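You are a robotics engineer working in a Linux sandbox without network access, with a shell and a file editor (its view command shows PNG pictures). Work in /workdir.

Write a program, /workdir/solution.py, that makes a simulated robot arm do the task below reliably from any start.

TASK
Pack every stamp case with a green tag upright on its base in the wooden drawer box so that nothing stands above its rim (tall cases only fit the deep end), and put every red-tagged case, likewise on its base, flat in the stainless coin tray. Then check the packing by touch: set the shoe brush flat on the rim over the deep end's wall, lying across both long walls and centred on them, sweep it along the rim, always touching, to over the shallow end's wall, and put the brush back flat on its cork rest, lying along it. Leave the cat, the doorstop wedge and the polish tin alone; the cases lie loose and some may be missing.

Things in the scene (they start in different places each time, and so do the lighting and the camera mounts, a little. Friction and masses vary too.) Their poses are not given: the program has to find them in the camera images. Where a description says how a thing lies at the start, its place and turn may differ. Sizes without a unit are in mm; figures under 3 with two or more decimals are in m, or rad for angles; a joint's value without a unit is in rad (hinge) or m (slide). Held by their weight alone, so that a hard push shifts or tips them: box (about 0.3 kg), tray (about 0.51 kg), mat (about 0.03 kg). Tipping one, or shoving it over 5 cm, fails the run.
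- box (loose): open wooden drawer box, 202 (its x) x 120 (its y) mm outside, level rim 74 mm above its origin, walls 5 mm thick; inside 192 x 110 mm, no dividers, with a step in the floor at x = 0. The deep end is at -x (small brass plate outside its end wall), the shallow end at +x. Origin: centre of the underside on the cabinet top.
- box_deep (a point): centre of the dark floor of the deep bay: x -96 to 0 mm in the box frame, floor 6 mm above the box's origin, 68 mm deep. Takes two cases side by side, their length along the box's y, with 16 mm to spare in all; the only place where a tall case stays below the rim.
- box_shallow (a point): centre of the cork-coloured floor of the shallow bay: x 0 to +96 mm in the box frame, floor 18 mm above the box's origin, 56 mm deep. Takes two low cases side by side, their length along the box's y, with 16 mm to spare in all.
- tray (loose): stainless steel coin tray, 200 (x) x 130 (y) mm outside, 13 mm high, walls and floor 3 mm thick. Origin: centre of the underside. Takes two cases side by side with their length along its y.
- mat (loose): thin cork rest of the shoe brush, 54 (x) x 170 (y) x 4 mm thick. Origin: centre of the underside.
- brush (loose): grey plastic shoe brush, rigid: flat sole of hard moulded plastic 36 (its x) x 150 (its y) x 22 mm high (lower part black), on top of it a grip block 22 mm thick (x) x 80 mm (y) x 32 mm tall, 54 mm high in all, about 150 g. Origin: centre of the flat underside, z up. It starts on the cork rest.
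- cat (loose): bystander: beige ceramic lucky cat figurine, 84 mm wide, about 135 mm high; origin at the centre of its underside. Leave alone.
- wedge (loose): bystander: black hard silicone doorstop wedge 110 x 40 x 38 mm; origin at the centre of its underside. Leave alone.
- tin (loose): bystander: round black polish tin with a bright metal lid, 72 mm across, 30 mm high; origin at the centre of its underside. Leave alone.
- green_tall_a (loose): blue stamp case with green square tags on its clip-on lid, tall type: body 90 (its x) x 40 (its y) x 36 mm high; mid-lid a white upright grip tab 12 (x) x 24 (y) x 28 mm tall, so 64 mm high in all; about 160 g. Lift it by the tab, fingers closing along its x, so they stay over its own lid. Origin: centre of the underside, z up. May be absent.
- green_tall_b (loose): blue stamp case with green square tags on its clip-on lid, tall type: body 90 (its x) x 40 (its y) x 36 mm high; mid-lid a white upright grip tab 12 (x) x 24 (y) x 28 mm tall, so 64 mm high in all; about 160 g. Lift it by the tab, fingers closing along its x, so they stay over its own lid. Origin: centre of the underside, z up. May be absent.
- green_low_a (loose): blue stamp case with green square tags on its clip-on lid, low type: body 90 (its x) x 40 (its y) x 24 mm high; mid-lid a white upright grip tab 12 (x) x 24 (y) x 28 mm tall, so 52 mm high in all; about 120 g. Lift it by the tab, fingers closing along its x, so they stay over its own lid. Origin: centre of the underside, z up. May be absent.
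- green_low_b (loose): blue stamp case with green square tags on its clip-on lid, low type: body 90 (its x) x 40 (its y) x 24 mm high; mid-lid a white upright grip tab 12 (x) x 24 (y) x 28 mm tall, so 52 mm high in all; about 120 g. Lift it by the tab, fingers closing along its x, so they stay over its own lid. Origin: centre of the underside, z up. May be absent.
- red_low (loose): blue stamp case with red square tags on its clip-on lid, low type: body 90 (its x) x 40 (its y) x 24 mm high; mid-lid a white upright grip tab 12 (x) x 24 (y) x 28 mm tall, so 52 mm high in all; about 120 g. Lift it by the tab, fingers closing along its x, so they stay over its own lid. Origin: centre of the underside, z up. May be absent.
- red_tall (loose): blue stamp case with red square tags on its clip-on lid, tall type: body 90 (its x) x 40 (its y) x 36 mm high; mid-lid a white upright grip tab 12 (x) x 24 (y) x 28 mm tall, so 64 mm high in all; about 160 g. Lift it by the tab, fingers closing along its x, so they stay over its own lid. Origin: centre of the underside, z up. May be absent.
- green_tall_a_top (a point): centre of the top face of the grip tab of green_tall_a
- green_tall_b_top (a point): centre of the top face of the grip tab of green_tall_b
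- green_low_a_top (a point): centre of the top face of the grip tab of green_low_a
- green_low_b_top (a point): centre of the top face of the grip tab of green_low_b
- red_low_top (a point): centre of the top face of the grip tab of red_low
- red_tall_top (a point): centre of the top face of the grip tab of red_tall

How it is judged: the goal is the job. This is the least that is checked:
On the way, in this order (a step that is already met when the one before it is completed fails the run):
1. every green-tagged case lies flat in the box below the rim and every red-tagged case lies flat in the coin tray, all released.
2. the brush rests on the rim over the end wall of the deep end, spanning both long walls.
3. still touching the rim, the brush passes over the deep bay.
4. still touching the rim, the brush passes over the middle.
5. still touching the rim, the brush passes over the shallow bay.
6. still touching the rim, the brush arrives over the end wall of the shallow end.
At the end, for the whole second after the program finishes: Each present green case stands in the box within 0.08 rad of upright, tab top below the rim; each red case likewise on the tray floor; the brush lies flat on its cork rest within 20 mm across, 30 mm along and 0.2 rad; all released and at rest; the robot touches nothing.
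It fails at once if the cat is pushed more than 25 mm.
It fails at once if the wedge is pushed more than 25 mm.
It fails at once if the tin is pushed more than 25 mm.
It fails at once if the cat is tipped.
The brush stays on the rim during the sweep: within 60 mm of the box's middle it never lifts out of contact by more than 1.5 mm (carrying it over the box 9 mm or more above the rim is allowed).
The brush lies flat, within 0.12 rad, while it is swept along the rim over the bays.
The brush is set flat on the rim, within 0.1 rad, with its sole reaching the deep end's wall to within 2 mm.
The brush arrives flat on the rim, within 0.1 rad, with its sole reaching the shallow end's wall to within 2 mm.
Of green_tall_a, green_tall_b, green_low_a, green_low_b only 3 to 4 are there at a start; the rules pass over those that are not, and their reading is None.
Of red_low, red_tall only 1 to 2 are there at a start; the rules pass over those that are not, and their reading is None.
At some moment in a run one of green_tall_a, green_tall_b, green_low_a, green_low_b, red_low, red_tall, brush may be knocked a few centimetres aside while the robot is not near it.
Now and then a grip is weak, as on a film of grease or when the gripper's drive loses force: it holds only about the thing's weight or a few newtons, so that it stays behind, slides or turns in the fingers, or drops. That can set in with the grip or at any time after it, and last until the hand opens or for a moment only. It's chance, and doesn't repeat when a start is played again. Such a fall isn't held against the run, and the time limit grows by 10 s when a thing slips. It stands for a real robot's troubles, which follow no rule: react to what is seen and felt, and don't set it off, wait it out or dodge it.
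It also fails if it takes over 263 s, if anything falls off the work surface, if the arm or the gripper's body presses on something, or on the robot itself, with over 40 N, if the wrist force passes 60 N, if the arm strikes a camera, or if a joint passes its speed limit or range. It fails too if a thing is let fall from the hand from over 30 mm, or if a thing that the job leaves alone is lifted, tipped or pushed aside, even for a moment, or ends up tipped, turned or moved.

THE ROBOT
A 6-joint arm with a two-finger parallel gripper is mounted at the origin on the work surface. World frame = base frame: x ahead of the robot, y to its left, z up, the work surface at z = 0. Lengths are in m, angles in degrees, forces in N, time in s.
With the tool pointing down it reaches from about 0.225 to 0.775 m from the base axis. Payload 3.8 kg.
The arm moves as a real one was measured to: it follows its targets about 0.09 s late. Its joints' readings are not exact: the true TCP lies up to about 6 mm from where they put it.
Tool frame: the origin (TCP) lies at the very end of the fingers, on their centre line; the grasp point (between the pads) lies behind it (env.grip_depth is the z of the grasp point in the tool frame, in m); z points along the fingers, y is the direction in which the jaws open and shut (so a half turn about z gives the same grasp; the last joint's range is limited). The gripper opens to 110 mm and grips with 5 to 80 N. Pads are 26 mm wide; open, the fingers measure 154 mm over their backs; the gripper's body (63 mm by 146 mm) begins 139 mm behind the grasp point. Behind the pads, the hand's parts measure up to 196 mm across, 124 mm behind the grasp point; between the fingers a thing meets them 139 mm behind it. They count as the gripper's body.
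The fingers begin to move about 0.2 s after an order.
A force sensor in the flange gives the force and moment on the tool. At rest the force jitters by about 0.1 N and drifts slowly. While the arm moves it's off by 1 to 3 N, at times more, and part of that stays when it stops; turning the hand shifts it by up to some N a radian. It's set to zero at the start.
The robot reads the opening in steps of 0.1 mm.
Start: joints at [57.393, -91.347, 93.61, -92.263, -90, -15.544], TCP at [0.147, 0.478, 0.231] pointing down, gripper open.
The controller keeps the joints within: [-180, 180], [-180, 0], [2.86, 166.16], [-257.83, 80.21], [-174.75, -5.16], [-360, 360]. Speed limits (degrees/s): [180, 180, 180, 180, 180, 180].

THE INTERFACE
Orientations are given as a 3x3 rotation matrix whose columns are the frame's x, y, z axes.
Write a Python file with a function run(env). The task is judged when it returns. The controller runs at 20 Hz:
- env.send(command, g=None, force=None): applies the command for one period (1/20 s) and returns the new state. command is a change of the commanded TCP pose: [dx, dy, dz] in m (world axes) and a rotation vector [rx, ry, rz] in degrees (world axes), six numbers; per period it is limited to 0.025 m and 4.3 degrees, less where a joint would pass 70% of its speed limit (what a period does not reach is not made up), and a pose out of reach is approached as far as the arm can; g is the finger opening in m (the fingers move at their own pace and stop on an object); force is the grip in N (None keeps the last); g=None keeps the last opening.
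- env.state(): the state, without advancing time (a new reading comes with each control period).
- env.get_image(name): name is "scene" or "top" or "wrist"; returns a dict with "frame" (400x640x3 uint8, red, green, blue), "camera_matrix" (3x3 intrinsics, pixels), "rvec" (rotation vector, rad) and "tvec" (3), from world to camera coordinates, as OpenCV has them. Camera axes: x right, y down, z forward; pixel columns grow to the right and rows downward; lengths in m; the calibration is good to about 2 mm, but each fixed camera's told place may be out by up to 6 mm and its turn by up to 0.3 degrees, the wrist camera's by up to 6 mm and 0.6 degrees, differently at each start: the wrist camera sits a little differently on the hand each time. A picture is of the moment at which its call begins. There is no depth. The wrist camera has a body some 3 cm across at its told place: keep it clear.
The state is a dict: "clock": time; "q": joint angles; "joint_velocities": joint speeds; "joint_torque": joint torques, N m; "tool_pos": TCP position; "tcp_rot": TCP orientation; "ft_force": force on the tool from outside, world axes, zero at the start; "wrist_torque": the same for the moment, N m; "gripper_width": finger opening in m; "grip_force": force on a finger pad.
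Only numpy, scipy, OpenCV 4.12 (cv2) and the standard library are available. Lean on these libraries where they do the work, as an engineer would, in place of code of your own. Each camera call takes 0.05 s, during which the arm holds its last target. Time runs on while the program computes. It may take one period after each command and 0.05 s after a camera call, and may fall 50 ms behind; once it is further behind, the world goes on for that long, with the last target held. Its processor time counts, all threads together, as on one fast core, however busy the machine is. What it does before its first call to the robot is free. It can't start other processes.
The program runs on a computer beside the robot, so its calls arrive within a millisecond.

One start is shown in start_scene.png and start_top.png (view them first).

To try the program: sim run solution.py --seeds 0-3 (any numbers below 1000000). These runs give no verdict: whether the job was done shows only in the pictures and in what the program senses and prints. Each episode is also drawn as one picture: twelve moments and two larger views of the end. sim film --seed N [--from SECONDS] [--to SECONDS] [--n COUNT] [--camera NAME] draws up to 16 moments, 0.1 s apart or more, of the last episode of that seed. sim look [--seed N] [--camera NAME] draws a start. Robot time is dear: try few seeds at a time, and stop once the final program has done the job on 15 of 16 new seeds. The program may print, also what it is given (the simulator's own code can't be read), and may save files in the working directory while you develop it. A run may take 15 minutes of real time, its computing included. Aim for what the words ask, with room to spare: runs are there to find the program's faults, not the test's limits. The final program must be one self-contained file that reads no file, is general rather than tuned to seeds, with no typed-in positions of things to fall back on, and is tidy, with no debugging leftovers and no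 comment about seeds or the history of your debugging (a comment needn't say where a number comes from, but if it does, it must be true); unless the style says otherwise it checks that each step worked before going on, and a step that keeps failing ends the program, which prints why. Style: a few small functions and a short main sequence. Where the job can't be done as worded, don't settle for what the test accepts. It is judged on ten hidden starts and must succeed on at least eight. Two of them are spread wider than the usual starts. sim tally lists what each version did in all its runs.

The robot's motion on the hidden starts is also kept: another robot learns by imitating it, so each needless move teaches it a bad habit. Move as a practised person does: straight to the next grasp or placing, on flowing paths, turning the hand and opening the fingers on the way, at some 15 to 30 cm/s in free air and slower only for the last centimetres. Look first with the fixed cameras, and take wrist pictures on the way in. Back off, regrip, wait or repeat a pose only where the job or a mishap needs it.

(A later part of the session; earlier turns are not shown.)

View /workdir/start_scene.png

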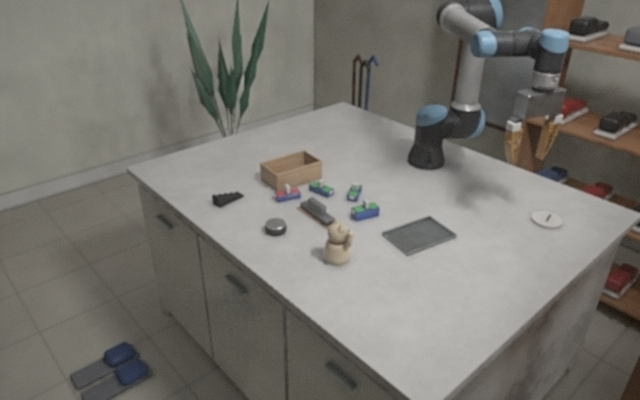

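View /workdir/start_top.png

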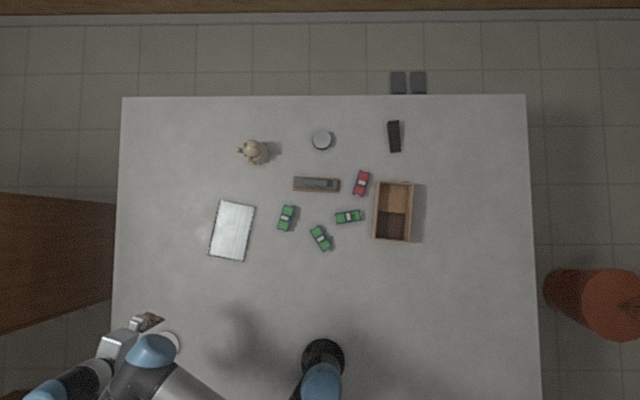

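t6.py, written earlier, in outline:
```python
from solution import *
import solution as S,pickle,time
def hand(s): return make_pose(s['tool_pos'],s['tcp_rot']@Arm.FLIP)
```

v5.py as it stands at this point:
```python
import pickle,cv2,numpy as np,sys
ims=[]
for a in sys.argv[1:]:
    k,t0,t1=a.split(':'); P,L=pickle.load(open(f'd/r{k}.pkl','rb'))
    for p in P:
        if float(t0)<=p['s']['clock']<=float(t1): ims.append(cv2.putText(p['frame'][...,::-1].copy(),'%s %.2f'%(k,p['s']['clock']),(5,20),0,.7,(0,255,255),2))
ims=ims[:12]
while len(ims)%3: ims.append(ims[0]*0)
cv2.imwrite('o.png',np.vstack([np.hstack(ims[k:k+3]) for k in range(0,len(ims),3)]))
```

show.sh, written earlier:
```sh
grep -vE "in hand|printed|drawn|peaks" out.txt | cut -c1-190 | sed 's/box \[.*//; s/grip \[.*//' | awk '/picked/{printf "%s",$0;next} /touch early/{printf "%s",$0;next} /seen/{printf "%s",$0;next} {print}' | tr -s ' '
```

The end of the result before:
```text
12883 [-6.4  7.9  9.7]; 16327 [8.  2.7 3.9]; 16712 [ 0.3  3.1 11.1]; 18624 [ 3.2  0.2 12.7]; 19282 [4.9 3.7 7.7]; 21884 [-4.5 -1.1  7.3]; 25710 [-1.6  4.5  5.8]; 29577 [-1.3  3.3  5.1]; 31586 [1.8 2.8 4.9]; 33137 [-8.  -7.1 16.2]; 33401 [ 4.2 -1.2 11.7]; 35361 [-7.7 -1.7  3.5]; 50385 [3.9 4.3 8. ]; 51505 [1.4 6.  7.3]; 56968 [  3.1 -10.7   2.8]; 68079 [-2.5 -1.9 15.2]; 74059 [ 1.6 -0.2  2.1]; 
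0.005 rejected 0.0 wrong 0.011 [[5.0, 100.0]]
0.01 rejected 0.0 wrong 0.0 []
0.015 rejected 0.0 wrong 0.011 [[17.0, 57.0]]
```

```bash
cd /workdir; cat solution.py hook.py > dev.py; sim run dev.py --seeds 202,204,205,206 > out.txt; sh show.sh; grep peaks out.txt
```

```text
seed 202: ran (55.93 s, 0.07 s of it while the program computed)
 2.9 seen green [486.9, -3.6, 23.4, 1222.6, 0.0, 0.0] 4.1 picked lid 23.9 0.024 8.5 touch early 1.0 F 7.8 8.9 released [69.8, -0.1, 40.9, 1572.8, -1.5, 18.2] 
 11.2 seen green [560.2, -80.9, 24.0, -1187.1, 0.0, 0.0] 12.4 picked lid 24.6 0.024 17.1 touch early 0.9 F 7.9 17.5 released [23.7, 0.1, 40.8, -1567.9, -6.6, -11.8] 
 19.8 seen green [432.6, -80.2, 35.1, -421.4, 0.0, 0.0] 20.9 picked lid 35.4 0.036 25.9 touch early -0.1 F 8.9 26.3 released [-70.7, 0.2, 39.8, -1570.0, -3.0, -10.6] 
 28.0 seen red [428.1, 105.7, 35.2, 452.1, 0.0, 0.0] 29.1 picked lid 35.4 0.036 32.7 touch early -0.5 F 10.5 33.1 released [-36.2, -0.3, 39.0, 1570.1, 7.8, 13.3] 
 35.2 seen red [575.1, 131.0, 24.3, -547.0, 0.0, 0.0] 36.4 picked lid 24.4 0.024 40.1 touch early -0.1 F 8.2 40.5 released [35.8, -0.0, 27.7, -1570.3, -7.9, -7.5] 
 42.5 seen brush [677.6, 27.6, 25.9, -21.5, 0.0, 0.0] 43.7 picked lid 25.9 0.022 The green case has moved by 10 mm.
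 47.4 touch early -1.1 F 9.6 50.5 sweep F [8.0, 5.0, 6.0, 5.0, 6.0, 6.0, 7.0, 8.0, 7.0, 8.0, 8.0, 8.0] z [101.9, 102.0, 102.2, 102.6, 102.9] Fh 1.9 mat [678.7, 26.3, -0.2, 12.1]
 53.8 touch early -0.2 F 6.9 54.2 released [0.0, 0.3, 28.3, 0.4, -9.8, 15.6] 
 Done: 5 cases packed, the rim swept and the brush put back.
 log 29577
seed 204: ran (59.61 s, 0.06 s of it while the program computed)
 3.0 seen green [558.3, 33.6, 36.1, -832.1, 0.0, 0.0] 4.1 picked lid 36.2 0.036 8.8 touch early 0.3 F 6.3 9.2 released [-70.7, 0.1, 40.5, -1569.5, 6.4, 6.8] 
 11.8 seen green [551.7, -79.9, 35.8, 1170.4, 0.0, 0.0] 12.9 picked lid 36.1 0.036 18.1 touch early 0.4 F 7.4 18.5 released [-25.3, 0.3, 40.4, 1573.3, 6.7, -2.4] 
 21.7 seen green [634.1, -212.0, 24.5, -1017.3, 0.0, 0.0] 22.9 picked lid 24.8 0.024 28.4 touch early 0.7 F 5.6 28.8 released [70.1, 0.1, 41.3, -1567.8, -0.9, 2.8] 
 30.3 seen red [678.0, 148.0, 37.6, -893.9, 0.0, 0.0] 31.4 picked lid 37.5 0.036 35.8 touch early 0.9 F 6.5 36.2 released [-36.3, -0.2, 40.8, -1569.8, 2.9, -14.5] 
 38.2 seen red [432.2, -82.9, 24.2, 48.1, 0.0, 0.0] 39.4 picked lid 24.6 0.024 42.9 touch early 1.9 F 6.7 43.3 released [35.7, -0.2, 28.9, 1570.2, 3.3, 3.9] 
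 45.3 seen brush [701.7, -54.7, 26.4, -77.9, 0.0, 0.0] 46.5 picked lid 26.4 0.022 The green case has moved by 6 mm.
 50.7 touch early -1.0 F 9.3 53.8 sweep F [7.0, 5.0, 5.0, 5.0, 6.0, 6.0, 6.0, 7.0, 7.0, 7.0, 8.0, 7.0] z [102.5, 102.6, 102.7, 103.0, 103.3] Fh 2.3 mat [703.8, -50.4, -0.3, -82.2]
 57.5 touch early -0.1 F 6.4 57.9 released [-0.1, 0.3, 29.5, -0.8, 3.9, 32.5] 
 Done: 5 cases packed, the rim swept and the brush put back.
 log 12883
seed 205: ran (49.9 s, 0.1 s of it while the program computed)
 2.2 seen green [478.0, 199.0, 35.4, 165.4, 0.0, 0.0] 3.3 picked lid 36.3 0.036 7.7 touch early 0.7 F 4.8 8.1 released [-70.3, -0.1, 40.9, 1570.9, -6.0, 1.3] 
 9.7 seen green [438.0, 18.6, 24.0, 995.9, 0.0, 0.0] 10.9 picked lid 23.9 0.024 15.1 touch early 1.7 F 4.8 15.4 released [70.0, 0.1, 41.8, 1572.5, 3.9, -4.8] 
 17.6 seen green [671.9, -26.1, 22.9, 1166.6, 0.0, 0.0] The green case has moved by 33 mm.
 18.9 picked lid 24.2 0.024 The green case has moved by 5 mm.
 23.1 touch early 0.0 F 8.0 23.4 released [24.0, -0.1, 41.0, 1572.7, -13.5, -6.7] 
 24.4 seen green [550.1, 307.6, 40.8, 1419.1, 0.0, 0.0] 26.2 seen red [525.1, -69.6, 36.4, 1276.3, 0.0, 0.0] 27.2 picked lid 36.7 0.036 30.1 touch early 0.8 F 7.6 30.6 released [-35.5, -0.2, 40.4, 1571.5, 2.0, -0.6] 
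 31.6 seen red [648.0, -151.4, 26.0, -1349.9, 0.0, 0.0] 32.9 picked lid 25.9 0.024 35.7 touch early -1.5 F 3.6 36.1 released [36.2, 0.1, 28.6, -1571.2, -0.2, -4.0] 
 38.2 seen brush [585.0, 90.6, 26.3, -12.6, 0.0, 0.0] 39.4 picked lid 26.3 0.022 42.0 touch early -0.1 F 7.9 45.1 sweep F [7.0, 4.0, 5.0, 5.0, 6.0, 6.0, 7.0, 7.0, 7.0, 8.0, 8.0, 7.0] z [103.1, 103.2, 103.5, 103.8, 104.2] Fh 1.8 mat [582.9, 83.6, -0.7, -8.2]
 47.8 touch early -0.2 F 7.7 48.1 released [0.0, -0.1, 29.5, -7.1, 2.2, 45.0] 
 Done: 5 cases packed, the rim swept and the brush put back.
 log 74059
seed 206: ran (64.02 s, 0.27 s of it while the program computed)
 2.9 seen green [490.7, 7.4, 35.3, 1339.6, 0.0, 0.0] 4.0 picked lid 35.7 0.036 8.3 touch early 0.2 F 4.9 8.7 released [-70.8, 0.1, 39.8, 1568.6, -11.4, -12.3] 
 10.4 seen green [665.8, 76.6, 25.1, -421.8, 0.0, 0.0] 11.6 picked lid 25.5 0.024 15.6 touch early 1.4 F 6.8 16.0 released [70.0, 0.3, 41.0, -1570.5, -3.3, 8.1] 
 18.0 seen green [555.6, -67.8, 36.1, -1500.9, 0.0, 0.0] 19.1 picked lid 36.6 0.036 23.7 touch early 0.3 F 7.0 24.1 released [-25.3, 0.2, 40.3, -1571.1, -3.9, 3.1] 
 26.5 seen green [420.0, -155.2, 25.5, -894.9, 0.0, 0.0] 27.7 picked lid 24.6 0.024 32.6 touch early 0.9 F 8.1 33.0 released [23.9, 0.2, 40.9, -1570.4, 0.8, 6.6] 
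 34.7 seen red [481.9, 184.8, 24.9, -249.6, 0.0, 0.0] 35.9 picked lid 24.6 0.024 40.3 touch early 0.3 F 6.1 40.7 released [-36.3, -0.1, 28.1, -1573.4, 2.8, -8.6] 
 41.9 seen red [548.7, -203.9, 36.5, -903.7, 0.0, 0.0] 42.9 picked lid 37.3 0.036 45.4 touch early 0.9 F 8.5 45.8 released [35.6, 0.1, 40.2, -1569.5, -8.5, -5.8] 
 47.7 seen brush [656.8, -81.5, 26.6, 138.1, 0.0, 0.0] 48.9 picked lid 26.6 0.022 At 49.2 s, brush: it slipped out of the fingers.
 50.6 seen brush [656.8, -80.8, 26.6, 131.7, 0.0, 0.0] 51.8 picked lid 26.6 0.022 55.5 touch early -0.8 F 4.3 58.5 sweep F [6.0, 5.0, 5.0, 5.0, 6.0, 6.0, 8.0, 8.0, 8.0, 7.0, 8.0, 8.0] z [102.7, 102.7, 102.9, 103.3, 103.6] Fh 1.6 mat [659.0, -86.0, 0.7, 103.1]
 61.9 touch early -0.2 F 7.5 62.3 released [-0.1, 0.3, 28.4, 1.2, 2.7, 31.2] 
 Done: 6 cases packed, the rim swept and the brush put back.
 log 69249
4 run
  peaks (forces smoothed over 0.04 s; joint_speed as a share of its limit): {'wrist_N': 10.08, 'joint_speed': 0.55}
  peaks (forces smoothed over 0.04 s; joint_speed as a share of its limit): {'wrist_N': 8.63, 'joint_speed': 0.46}
  peaks (forces smoothed over 0.04 s; joint_speed as a share of its limit): {'wrist_N': 7.6, 'joint_speed': 0.49}
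  peaks (forces smoothed over 0.04 s; joint_speed as a share of its limit): {'wrist_N': 7.48, 'joint_speed': 0.53}
```

```bash
cd /workdir; awk 'length>125' solution.py; md5sum solution.py; sim run solution.py --seeds 300-307 | grep -v printed | sed 's/(forces.*limit)//'
```

```text
fb4874a873c486a84f8f8a3dc29a53c4  solution.py
seed 300: ran (43.6 s)
  peaks : {'wrist_N': 12.71, 'joint_speed': 0.49}
    Done: 4 cases packed, the rim swept and the brush put back.
seed 301: ran (51.43 s, 0.07 s of it while the program computed)
  peaks : {'wrist_N': 9.25, 'joint_speed': 0.44}
    At 20.3 s, green case: the wrist camera does not find it.
    At 26.3 s, green case: the wrist camera does not find it.
    At 32.2 s, green case: the wrist camera does not find it.
    At 38.2 s, green case: the wrist camera does not find it.
    At 44.1 s, green case: the wrist camera does not find it.
    At 50.1 s, green case: the wrist camera does not find it.
    Stopped: the green case went wrong 6 times.
seed 302: ran (51.96 s, 0.11 s of it while the program computed)
  peaks : {'wrist_N': 9.35, 'joint_speed': 0.57}
    Done: 5 cases packed, the rim swept and the brush put back.
seed 303: ran (41.78 s, 0.13 s of it while the program computed)
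  peaks : {'wrist_N': 6.97, 'joint_speed': 0.5}
    Done: 4 cases packed, the rim swept and the brush put back.
seed 304: ran (58.4 s)
  peaks : {'wrist_N': 11.69, 'joint_speed': 0.52}
    At 11.6 s, green case: it slipped out of the fingers.
    Done: 5 cases packed, the rim swept and the brush put back.
seed 305: ran (39.67 s, 0.07 s of it while the program computed)
  peaks : {'wrist_N': 36.28, 'joint_speed': 0.45}
    At 7.8 s, green case: it touched down +12 mm from the expected height.
    At 10.2 s, green case: it touched down +12 mm from the expected height.
    At 21.8 s, green case: it touched down +12 mm from the expected height.
    At 24.3 s, green case: it touched down +12 mm from the expected height.
    At 35.9 s, green case: it touched down +12 mm from the expected height.
    At 38.3 s, green case: it touched down +12 mm from the expected height.
    Stopped: the green case went wrong 6 times.
seed 306: ran (54.7 s, 0.05 s of it while the program computed)
  peaks : {'wrist_N': 9.76, 'joint_speed': 0.59}
    Done: 5 cases packed, the rim swept and the brush put back.
seed 307: ran (65.45 s)
  peaks : {'wrist_N': 14.6, 'joint_speed': 0.56}
    Done: 6 cases packed, the rim swept and the brush put back.
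seed 300 drawn, picture: /workdir/pics/film_79_300.png
seed 301 drawn, picture: /workdir/pics/film_79_301.png
seed 302 drawn, picture: /workdir/pics/film_79_302.png
seed 303 drawn, picture: /workdir/pics/film_79_303.png
seed 304 drawn, picture: /workdir/pics/film_79_304.png
seed 305 drawn, picture: /workdir/pics/film_79_305.png
seed 306 drawn, picture: /workdir/pics/film_79_306.png
seed 307 drawn, picture: /workdir/pics/film_79_307.png
8 run
```

```bash
cd /workdir; cat solution.py hook.py > dev.py; sim run dev.py --seeds 301,305 > out.txt; sh show.sh
```

View /workdir/pics/film_79_301.png

View /workdir/pics/film_79_305.png

```text
seed 301: ran (51.4 s)
 2.4 seen green [439.5, 89.5, 35.0, -1516.1, 0.0, 0.0] 3.5 picked lid 35.6 0.036 8.3 touch early -0.0 F 10.7 8.7 released [-70.8, -0.2, 40.5, -1570.1, -4.1, -10.5] 
 9.8 seen green [462.6, -169.3, 24.1, -1473.8, 0.0, 0.0] 10.9 picked lid 24.3 0.024 14.2 touch early 0.9 F 8.7 14.6 released [69.7, 0.1, 40.6, -1578.0, -9.0, -1.6] 
 At 20.3 s, green case: the wrist camera does not find it.
 At 26.2 s, green case: the wrist camera does not find it.
 At 32.2 s, green case: the wrist camera does not find it.
 At 38.1 s, green case: the wrist camera does not find it.
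 At 44.1 s, green case: the wrist camera does not find it.
 At 50.0 s, green case: the wrist camera does not find it.
 Stopped: the green case went wrong 6 times.
 log 31583
seed 305: ran (39.6 s)
 2.2 seen green [420.0, 101.6, 34.9, 609.2, 0.0, 0.0] 3.3 picked lid 35.1 0.036 7.7 touch early 12.0 F 21.2 At 7.7 s, green case: it touched down +12 mm from the expected height.
 10.2 touch early 12.0 F 19.4 At 10.2 s, green case: it touched down +12 mm from the expected height.
 15.4 touch early -0.7 F 5.1 15.8 released [-3.7, -455.6, 34.0, -2556.7, 13.2, -7.3] 
 16.2 seen green [420.2, 101.7, 35.4, 607.4, 0.0, 0.0] 17.4 picked lid 35.5 0.036 21.8 touch early 12.2 F 26.4 At 21.8 s, green case: it touched down +12 mm from the expected height.
 24.2 touch early 12.1 F 24.0 At 24.2 s, green case: it touched down +12 mm from the expected height.
 29.4 touch early -0.6 F 8.7 29.9 released [0.6, -456.5, 33.6, -2548.4, 2.7, -4.4] 
 30.2 seen green [420.2, 101.7, 35.5, 607.2, 0.0, 0.0] 31.4 picked lid 35.6 0.036 35.8 touch early 12.2 F 27.1 At 35.8 s, green case: it touched down +12 mm from the expected height.
 38.2 touch early 12.1 F 22.6 At 38.2 s, green case: it touched down +12 mm from the expected height.
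 Stopped: the green case went wrong 6 times.
 log 18371
2 run
```

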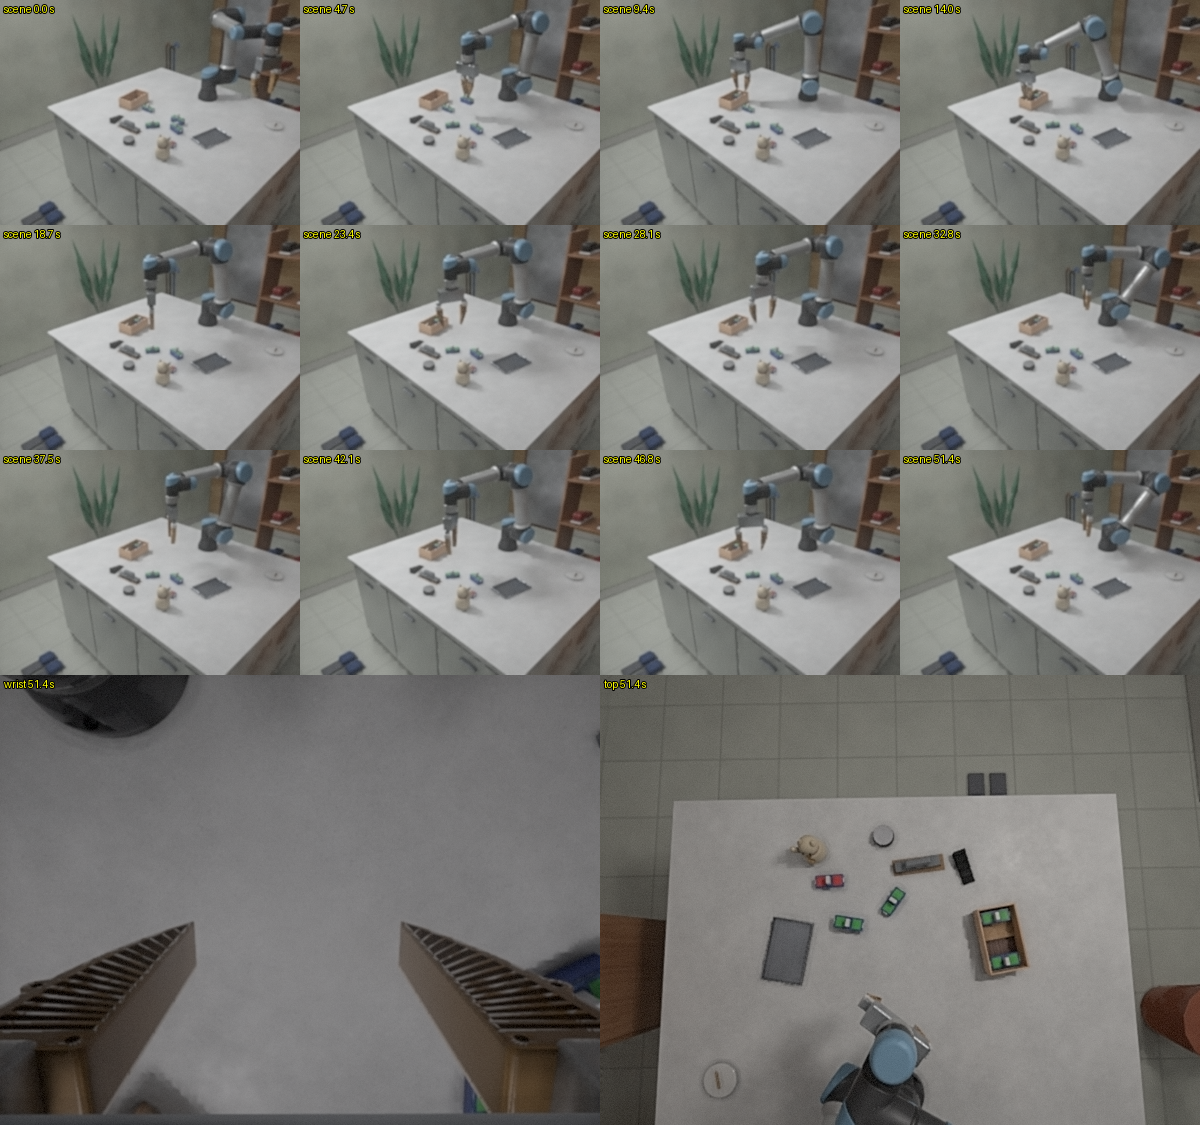

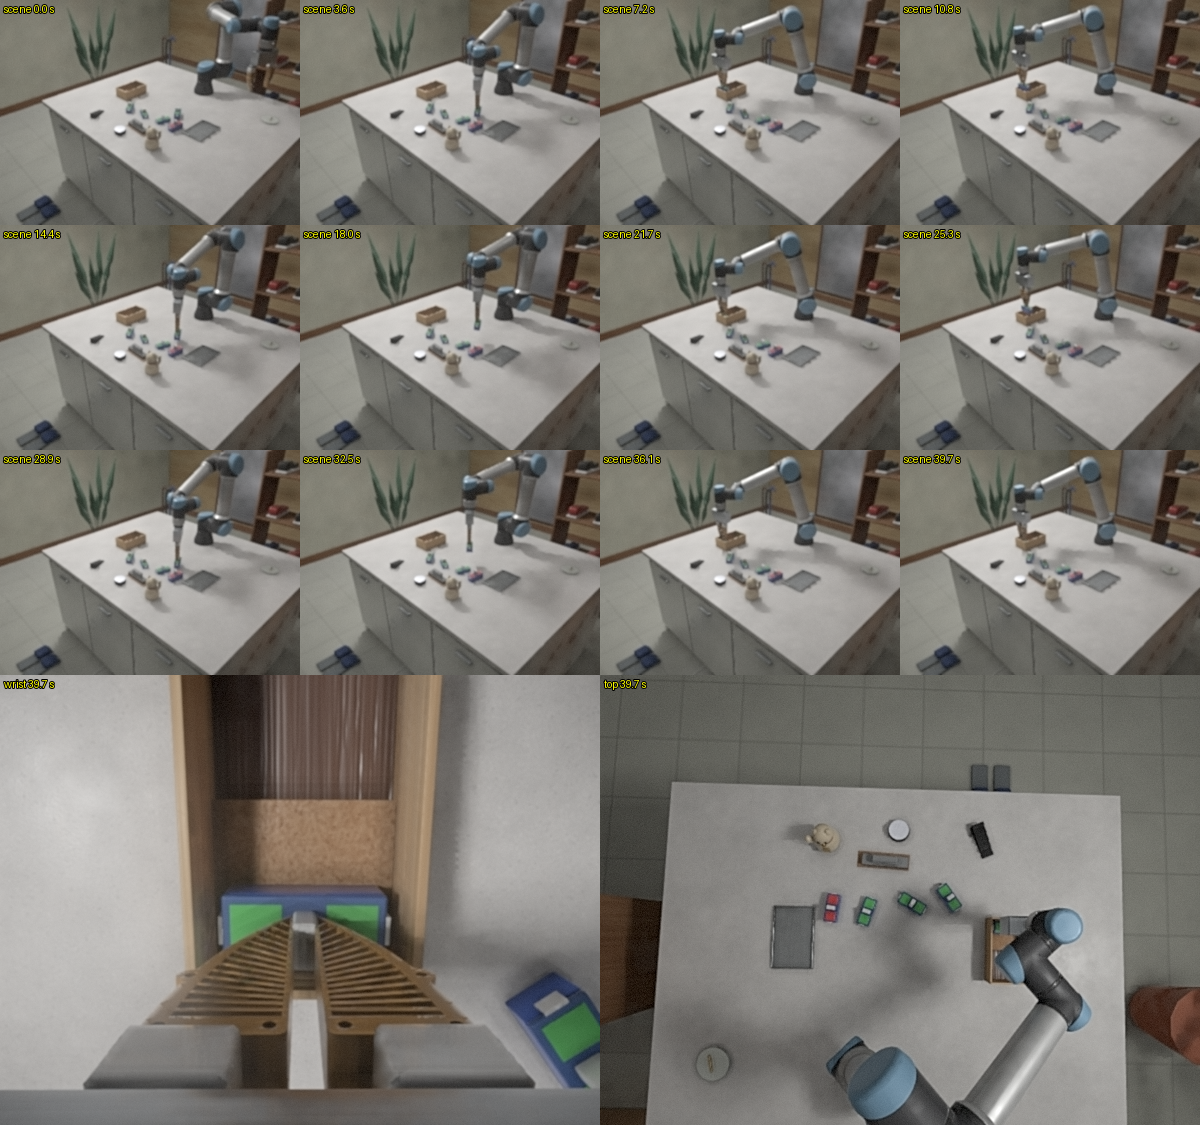

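```bash
cd /workdir; ls; ls d | head -50 | tr '\n' ' '; cat > t28.py <<'E'
from t6 import *
for k in (31583,18371):
  P=pickle.load(open(f'd/r{k}.pkl','rb'))[0]
  for p in [p for p in P if p['name']=='top'][:6]:
    v=View(p,np.s_[100:300:5,130:510:5]); print(k,round(p['s']['clock'],1),[g[[0,1,3]]*1e3 for g in find_cases(v,'green',*AREA,LID)],[b[:4]*1e3 for b in find_box(v)])
E
python3 t28.py; python3 v5.py 31583:0.04:0.2 31583:9:21 18371:0.04:0.2
```

View /workdir/o.png

```text
box.pkl
boxT.pkl
co.py
d
dev.py
ed.py
f105.png
hook.py
inj.py
o.png
o2.png
out.txt
pics
pm.py
probe.py
see.py
show.sh
solution.py
start_scene.png
start_top.png
t1.py
t10.py
t11.py
t12.py
t13.py
t14.py
t15.py
t16.py
t2.py
t20.py
t21.py
t22.py
t23.py
t24.py
t25.py
t26.py
t27.py
t3.py
t4.py
t5.py
t6.py
t7.py
t8.py
t9.py
v.py
v2.py
v3.py
v4.py
v5.py
p425.pkl p480.pkl r12883.pkl r16327.pkl r16712.pkl r18371.pkl r18624.pkl r19282.pkl r21884.pkl r25710.pkl r29577.pkl r31583.pkl r31586.pkl r33137.pkl r33401.pkl r35361.pkl r50385.pkl r51505.pkl r56968.pkl r68079.pkl r69249.pkl r74059.pkl s0.pkl s1.pkl s10.pkl s11.pkl s2.pkl s3.pkl s4.pkl s5.pkl s6.pkl s7.pkl s8.pkl s9.pkl 31583 0.1 [array([  438. ,    80. , -1570.8]), array([ 522. ,  144. , 1439.9]), array([ 594. ,    4. , -654.5]), array([  462. ,  -180. , -1439.9])] [array([ 468.1, -332. ,    0. ,  175.2])]
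31583 3.1 [array([ 522. ,  144. , 1439.9]), array([ 594. ,    4. , -654.5]), array([  462. ,  -180. , -1439.9])] [array([ 468. , -332. ,    0. ,  176.1])]
31583 8.3 [array([ 522. ,  144. , 1439.9]), array([ 594. ,    4. , -654.5]), array([  462. ,  -180. , -1439.9])] []
31583 10.7 [array([ 522. ,  144. , 1439.9]), array([ 594. ,    4. , -654.5]), array([  398. ,  -348. , -1439.9])] []
31583 14.2 [array([ 522. ,  144. , 1439.9]), array([ 594. ,    4. , -654.5])] []
31583 20.3 [array([ 522. ,  144. , 1439.9]), array([ 594. ,    4. , -654.5]), array([  398. ,  -348. , -1439.9]), array([  538. ,  -320. , -1439.9])] []
18371 0.1 [array([418. , 108. , 654.5]), array([ 538. ,   92. , -261.8]), array([ 566. ,  -52. , 1047.2]), array([ 586. , -168. ,  654.5])] [array([ 421.5, -347.4,    0. , 3162.7])]
18371 3.0 [array([ 538. ,   92. , -261.8]), array([ 566. ,  -52. , 1047.2]), array([ 586. , -168. ,  654.5])] [array([ 421.6, -347.2,    0. , 3163.9])]
18371 15.4 [array([ 538. ,   92. , -261.8]), array([ 566. ,  -52. , 1047.2]), array([ 586. , -168. ,  654.5])] [array([ 422.3, -348. ,    0. , 3151.6])]
18371 17.1 [array([ 538. ,   92. , -261.8]), array([ 566. ,  -52. , 1047.2]), array([ 586. , -168. ,  654.5])] [array([ 422.1, -348. ,    0. , 3153.6])]
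18371 29.5 [array([ 538. ,   92. , -261.8]), array([ 566. ,  -52. , 1047.2]), array([ 586. , -168. ,  654.5])] [array([ 423.8, -348.6,    0. , 3143.7])]
18371 31.1 [array([ 538. ,   92. , -261.8]), array([ 566. ,  -52. , 1047.2]), array([ 586. , -168. ,  654.5])] [array([ 423.9, -348.6,    0. , 3145.1])]
```

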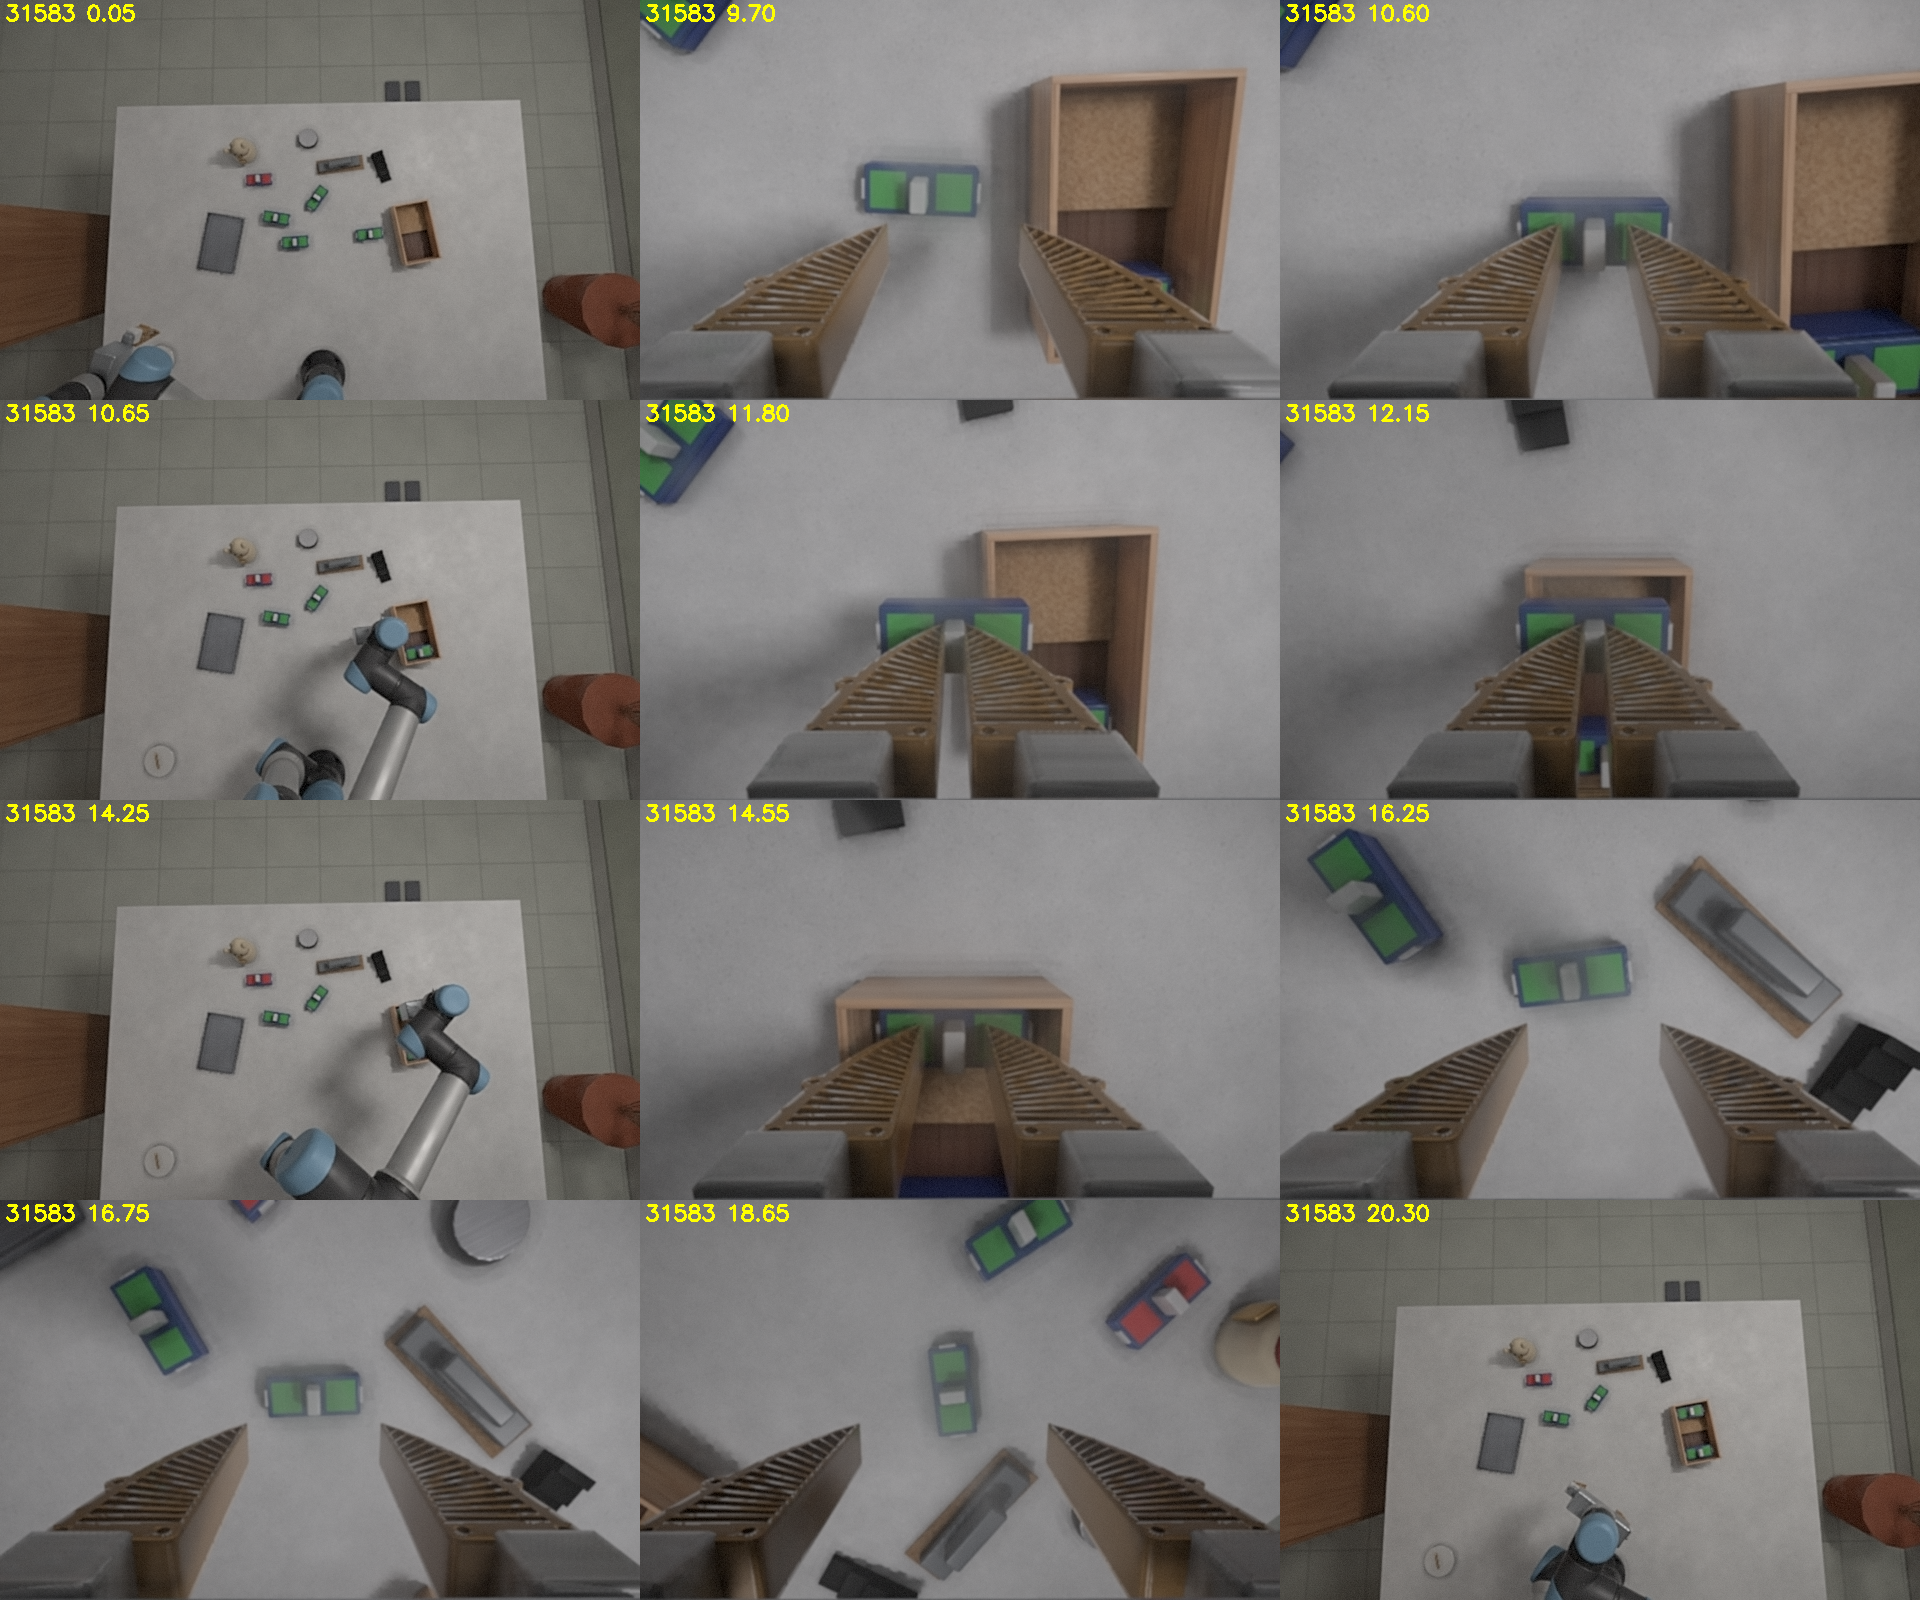

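```bash
cd /workdir; cat probe.py; cat > t29.py <<'E'
from t6 import *
P=pickle.load(open('d/r31583.pkl','rb'))[0]
for v in views(P):
    if 16<v.t<19 or 9.5<v.t<9.8:
        rgb=v.frame/v.surface
        for name,c in TAGS.items():
            lin=c.linear(rgb); sh=lin/(rgb.sum(2)+.15)
            n,l,st,ce=cv2.connectedComponentsWithStats(np.uint8(sh>(.035 if name=='green' else .08)))
            print(round(v.t,1),name,[(ce[i].round().tolist(),(rgb[l==i].mean(0)*100).round().tolist(),round(float(np.percentile(sh[l==i],70))*1000)) for i in range(1,n) if st[i,4]>200])
        print([ (g[:4]*1e3,round(fit_loose(v,'green',g,.007)[1],2)) for g in find_cases(v,'green',v.hand,.09,.03)])
E
python3 t29.py
cat > probe2.py <<'E'
import pickle
def run(env):
    s=env.state(); w=env.get_image('wrist'); t=env.get_image('top')
    pickle.dump((s,w,t),open('q/%d.pkl'%(abs(t['tvec'].sum())*1e7%1e6),'wb'))
E
mkdir -p q; time sim run probe2.py --seeds 1000-1059 | tail -2; ls q | wc -l
```

```text
import numpy as np, cv2
from scipy.spatial.transform import Rotation
cv2.setNumThreads(1)
def rz(a):
    c,s=np.cos(a),np.sin(a); return np.array([[c,-s,0],[s,c,0],[0,0,1.]])
def plan(im,z,c,half,res):
    n=(np.array(half)/res).astype(int); o=np.array(c[:2])-n*res
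    R=cv2.Rodrigues(im['rvec'])[0]
    H=im['camera_matrix']@np.c_[R[:,0]*res,R[:,1]*res,R@[*o,z]+im['tvec']]
    f=im['frame']; t=np.median(f[::8,::8].reshape(-1,3),0)
    r=cv2.warpPerspective(f,H,(2*n[0]+1,2*n[1]+1),flags=cv2.INTER_LINEAR|cv2.WARP_INVERSE_MAP,borderValue=t.tolist())
    L=np.log(r.astype('f4')+6); L-=np.median(L[::3,::3].reshape(-1,3),0)
    return L[...,0]-L[...,1],L[...,1]-L[...,2],L.mean(2),o
def scan(m,rects,res,o,angles):
    n=int(max(np.hypot(abs(x)+l/2,w/2) for x,l,w,_ in rects)/res)+1
    X,Y=np.meshgrid(*[np.arange(-n,n+1)*res]*2); S=[]
    for a in angles:
        u=X*np.cos(a)+Y*np.sin(a); v=-X*np.sin(a)+Y*np.cos(a)
        k=sum(g*np.clip((l/2-abs(u-x))/res+.5,0,1)*np.clip((w/2-abs(v))/res+.5,0,1) for x,l,w,g in rects)
        S.append(cv2.filter2D(m.astype('f4'),-1,(k/k[k>0].sum()).astype('f4'),borderType=cv2.BORDER_CONSTANT))
    S=np.array(S); B=S.max(0); out=[]
    for _ in range(6):
        j,i=np.unravel_index(B.argmax(),B.shape)
        out.append((B[j,i],np.array([o[0]+i*res,o[1]+j*res,angles[S[:,j,i].argmax()]])))
        cv2.circle(B,(int(i),int(j)),int(.036/res),-1,-1)
    return out
CT=[(-.026,.03,.03,1.5),(.026,.03,.03,1.5),(0,.096,.05,-.5)]
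A=np.radians(np.arange(0,180,7.5))
def cases(im,c=(.55,0),half=(.35,.6),res=.005):
    a,b,l,o=plan(im,.03,c,half,res); r=[]
    for n,m in (('g',-a/.4),('r',(a-1.5*abs(b)-.1)/.4)):
        r+=[(n,s,p) for s,p in scan(np.clip(m,0,1),CT,res,o,A) if s>.45]
    return r
def fixtures(im):
    res=.005;c=(.55,0);half=(.35,.6)
    a,b,l,o=plan(im,.05,c,half,res)
    wood=np.clip(np.minimum(a,b)/.12,0,1)
    box=scan(wood,[(0,.21,.13,2),(0,.24,.16,-1)],res,o,np.radians(np.arange(0,180,4)))[:2]
    a,b,l,o=plan(im,.01,c,half,res)
    g=np.clip(cv2.morphologyEx(l,cv2.MORPH_GRADIENT,np.ones((3,3)))/.2,0,1)*(cv2.dilate(np.hypot(a,b),np.ones((3,3)))<.2)
    tray=scan(g,[(0,.21,.14,1),(0,.186,.116,-1),(0,.17,.1,-.15)],res,o,np.radians(np.arange(0,180,4)))[:2]
    a,b,l,o=plan(im,.025,c,half,res)
    l=l-cv2.blur(cv2.dilate(l,np.ones((15,15))),(15,15))
    d=np.clip((-l-.3)/.3,0,1)*np.clip((.3-np.hypot(a,b))/.15,0,1)*(l>-1.7)
    br=scan(d,[(0,.15,.036,1.4),(0,.18,.066,-.4)],res,o,np.radians(np.arange(0,180,5)))[:2]
    return box,tray,br
import pickle
def run(env):
    s=env.state(); log=[]; pics=[]
    st=dict(p=s['tool_pos'].copy(),y=np.arctan2(s['tcp_rot'][1,0],s['tcp_rot'][0,0]))
    def pic(tag):
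        s=env.state(); im=env.get_image('wrist'); im.update(tag=tag,s=s,s2=env.state()); pics.append(im)
    def go(p,y=None,g=None,v=.25,tag=None,stop=None,every=None,f=None):
        p=np.array(p,float); y=st['y'] if y is None else st['y']+(y-st['y']+np.pi/2)%np.pi-np.pi/2
        p0,y0=st['p'],st['y']; n=int(max(np.linalg.norm(p-p0)/v,abs(y-y0)/.9)*1.5*20)+2
        for i in range(1,n+1):
            u=i/n;u=u*u*(3-2*u); q=p0+(p-p0)*u; w=y0+(y-y0)*u
            s=env.send([*(q-st['p']),0,0,np.degrees(w-st['y'])],g,f); st.update(p=q,y=w); log.append((q,w,s,tag))
            if every and i>n/2 and i%every==0: pic(tag+'_mv')
            if stop and s['ft_force'][2]-log[-i][2]['ft_force'][2]>stop: print('contact',q,s['tool_pos'],s['ft_force']);break
    def wait(n,g=None,f=None):
        for i in range(n): log.append((st['p'],st['y'],env.send([0]*6,g,f),'w'))
        s=env.state(); print(round(s['clock'],2),np.round(s['tool_pos']-st['p'],4),s['ft_force'].round(2),s['wrist_torque'].round(3),s['gripper_width'],s['grip_force'])
    top=env.get_image('top'); pic('start')
    C=sorted([c for c in cases(top) if c[0]=='g'],key=lambda c:-c[1])[:3]; box,tray,br=[x[0][1] for x in fixtures(top)]
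    for k,(_,_,c) in enumerate(C[:2]):
        go([*c[:2],.13],c[2]+np.pi/2,g=.045,tag='case',every=8); wait(5); pic('case13')
        go([*c[:2],.085]); wait(5); pic('case085')
    c=max(cases(pics[-1],c[:2],(.07,.07),.002),key=lambda c:c[1])[2]
    go([*c[:2],.042],c[2]+np.pi/2); wait(5); pic('pre'); wait(20,0,30); pic('held0')
    go([*c[:2],.15]); wait(5); pic('held')
    b=box[:2]-.05*np.array([np.cos(box[2]),np.sin(box[2])])*np.sign(np.cos(box[2]))
    go([*b,.14],box[2],tag='box',every=5); wait(5); pic('box')
    go([*tray[:2],.14],tray[2],tag='tray',every=8); wait(5); pic('tray')
    go([*tray[:2],.06]); go([*tray[:2],.02],v=.02,stop=5); wait(5); pic('placed'); wait(12,.045); pic('open')
    go([*tray[:2],.15]); go([*br[:2],.13],br[2],g=.06); wait(5); pic('brush13'); go([*br[:2],.085]); wait(5); pic('brush085')
    go([*br[:2],.032]); wait(20,0,30); go([*br[:2],.14]); wait(5); pic('brushheld'); go([*b,.14],box[2]+np.pi/2); wait(5); pic('brushbox')
    pickle.dump((top,pics,log),open('d/p%d.pkl'%(box[0]*1000),'wb'))
9.7 green [([26.0, 14.0], [38.0, 69.0, 44.0], 197), ([247.0, 189.0], [52.0, 78.0, 57.0], 149), ([313.0, 192.0], [60.0, 81.0, 64.0], 103)]
9.7 red [([67.0, 20.0], [28.0, 34.0, 54.0], 102), ([505.0, 267.0], [25.0, 24.0, 34.0], 115)]
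[(array([  462.8,  -171.5,    30. , -1439.9]), np.float64(1.0))]
16.2 green [([63.0, 64.0], [35.0, 56.0, 39.0], 161), ([109.0, 129.0], [37.0, 54.0, 41.0], 124), ([325.0, 173.0], [63.0, 83.0, 67.0], 90), ([258.0, 182.0], [53.0, 74.0, 57.0], 117)]
16.2 red []
[]
16.8 green [([138.0, 94.0], [32.0, 55.0, 36.0], 188), ([170.0, 148.0], [43.0, 69.0, 49.0], 167), ([340.0, 195.0], [67.0, 87.0, 71.0], 85), ([285.0, 198.0], [65.0, 83.0, 68.0], 85)]
16.8 red []
[]
18.6 green [([405.0, 17.0], [41.0, 66.0, 45.0], 163), ([354.0, 49.0], [46.0, 72.0, 51.0], 158), ([309.0, 165.0], [67.0, 85.0, 70.0], 81), ([316.0, 217.0], [71.0, 89.0, 74.0], 75)]
18.6 red [([545.0, 79.0], [74.0, 43.0, 46.0], 226), ([501.0, 121.0], [88.0, 51.0, 55.0], 226)]
[]
  peaks (forces smoothed over 0.04 s; joint_speed as a share of its limit): {'wrist_N': 0.02, 'joint_speed': 0.0}
60 run
60

real	1m35.250s
user	0m0.060s
sys	0m0.016s
```

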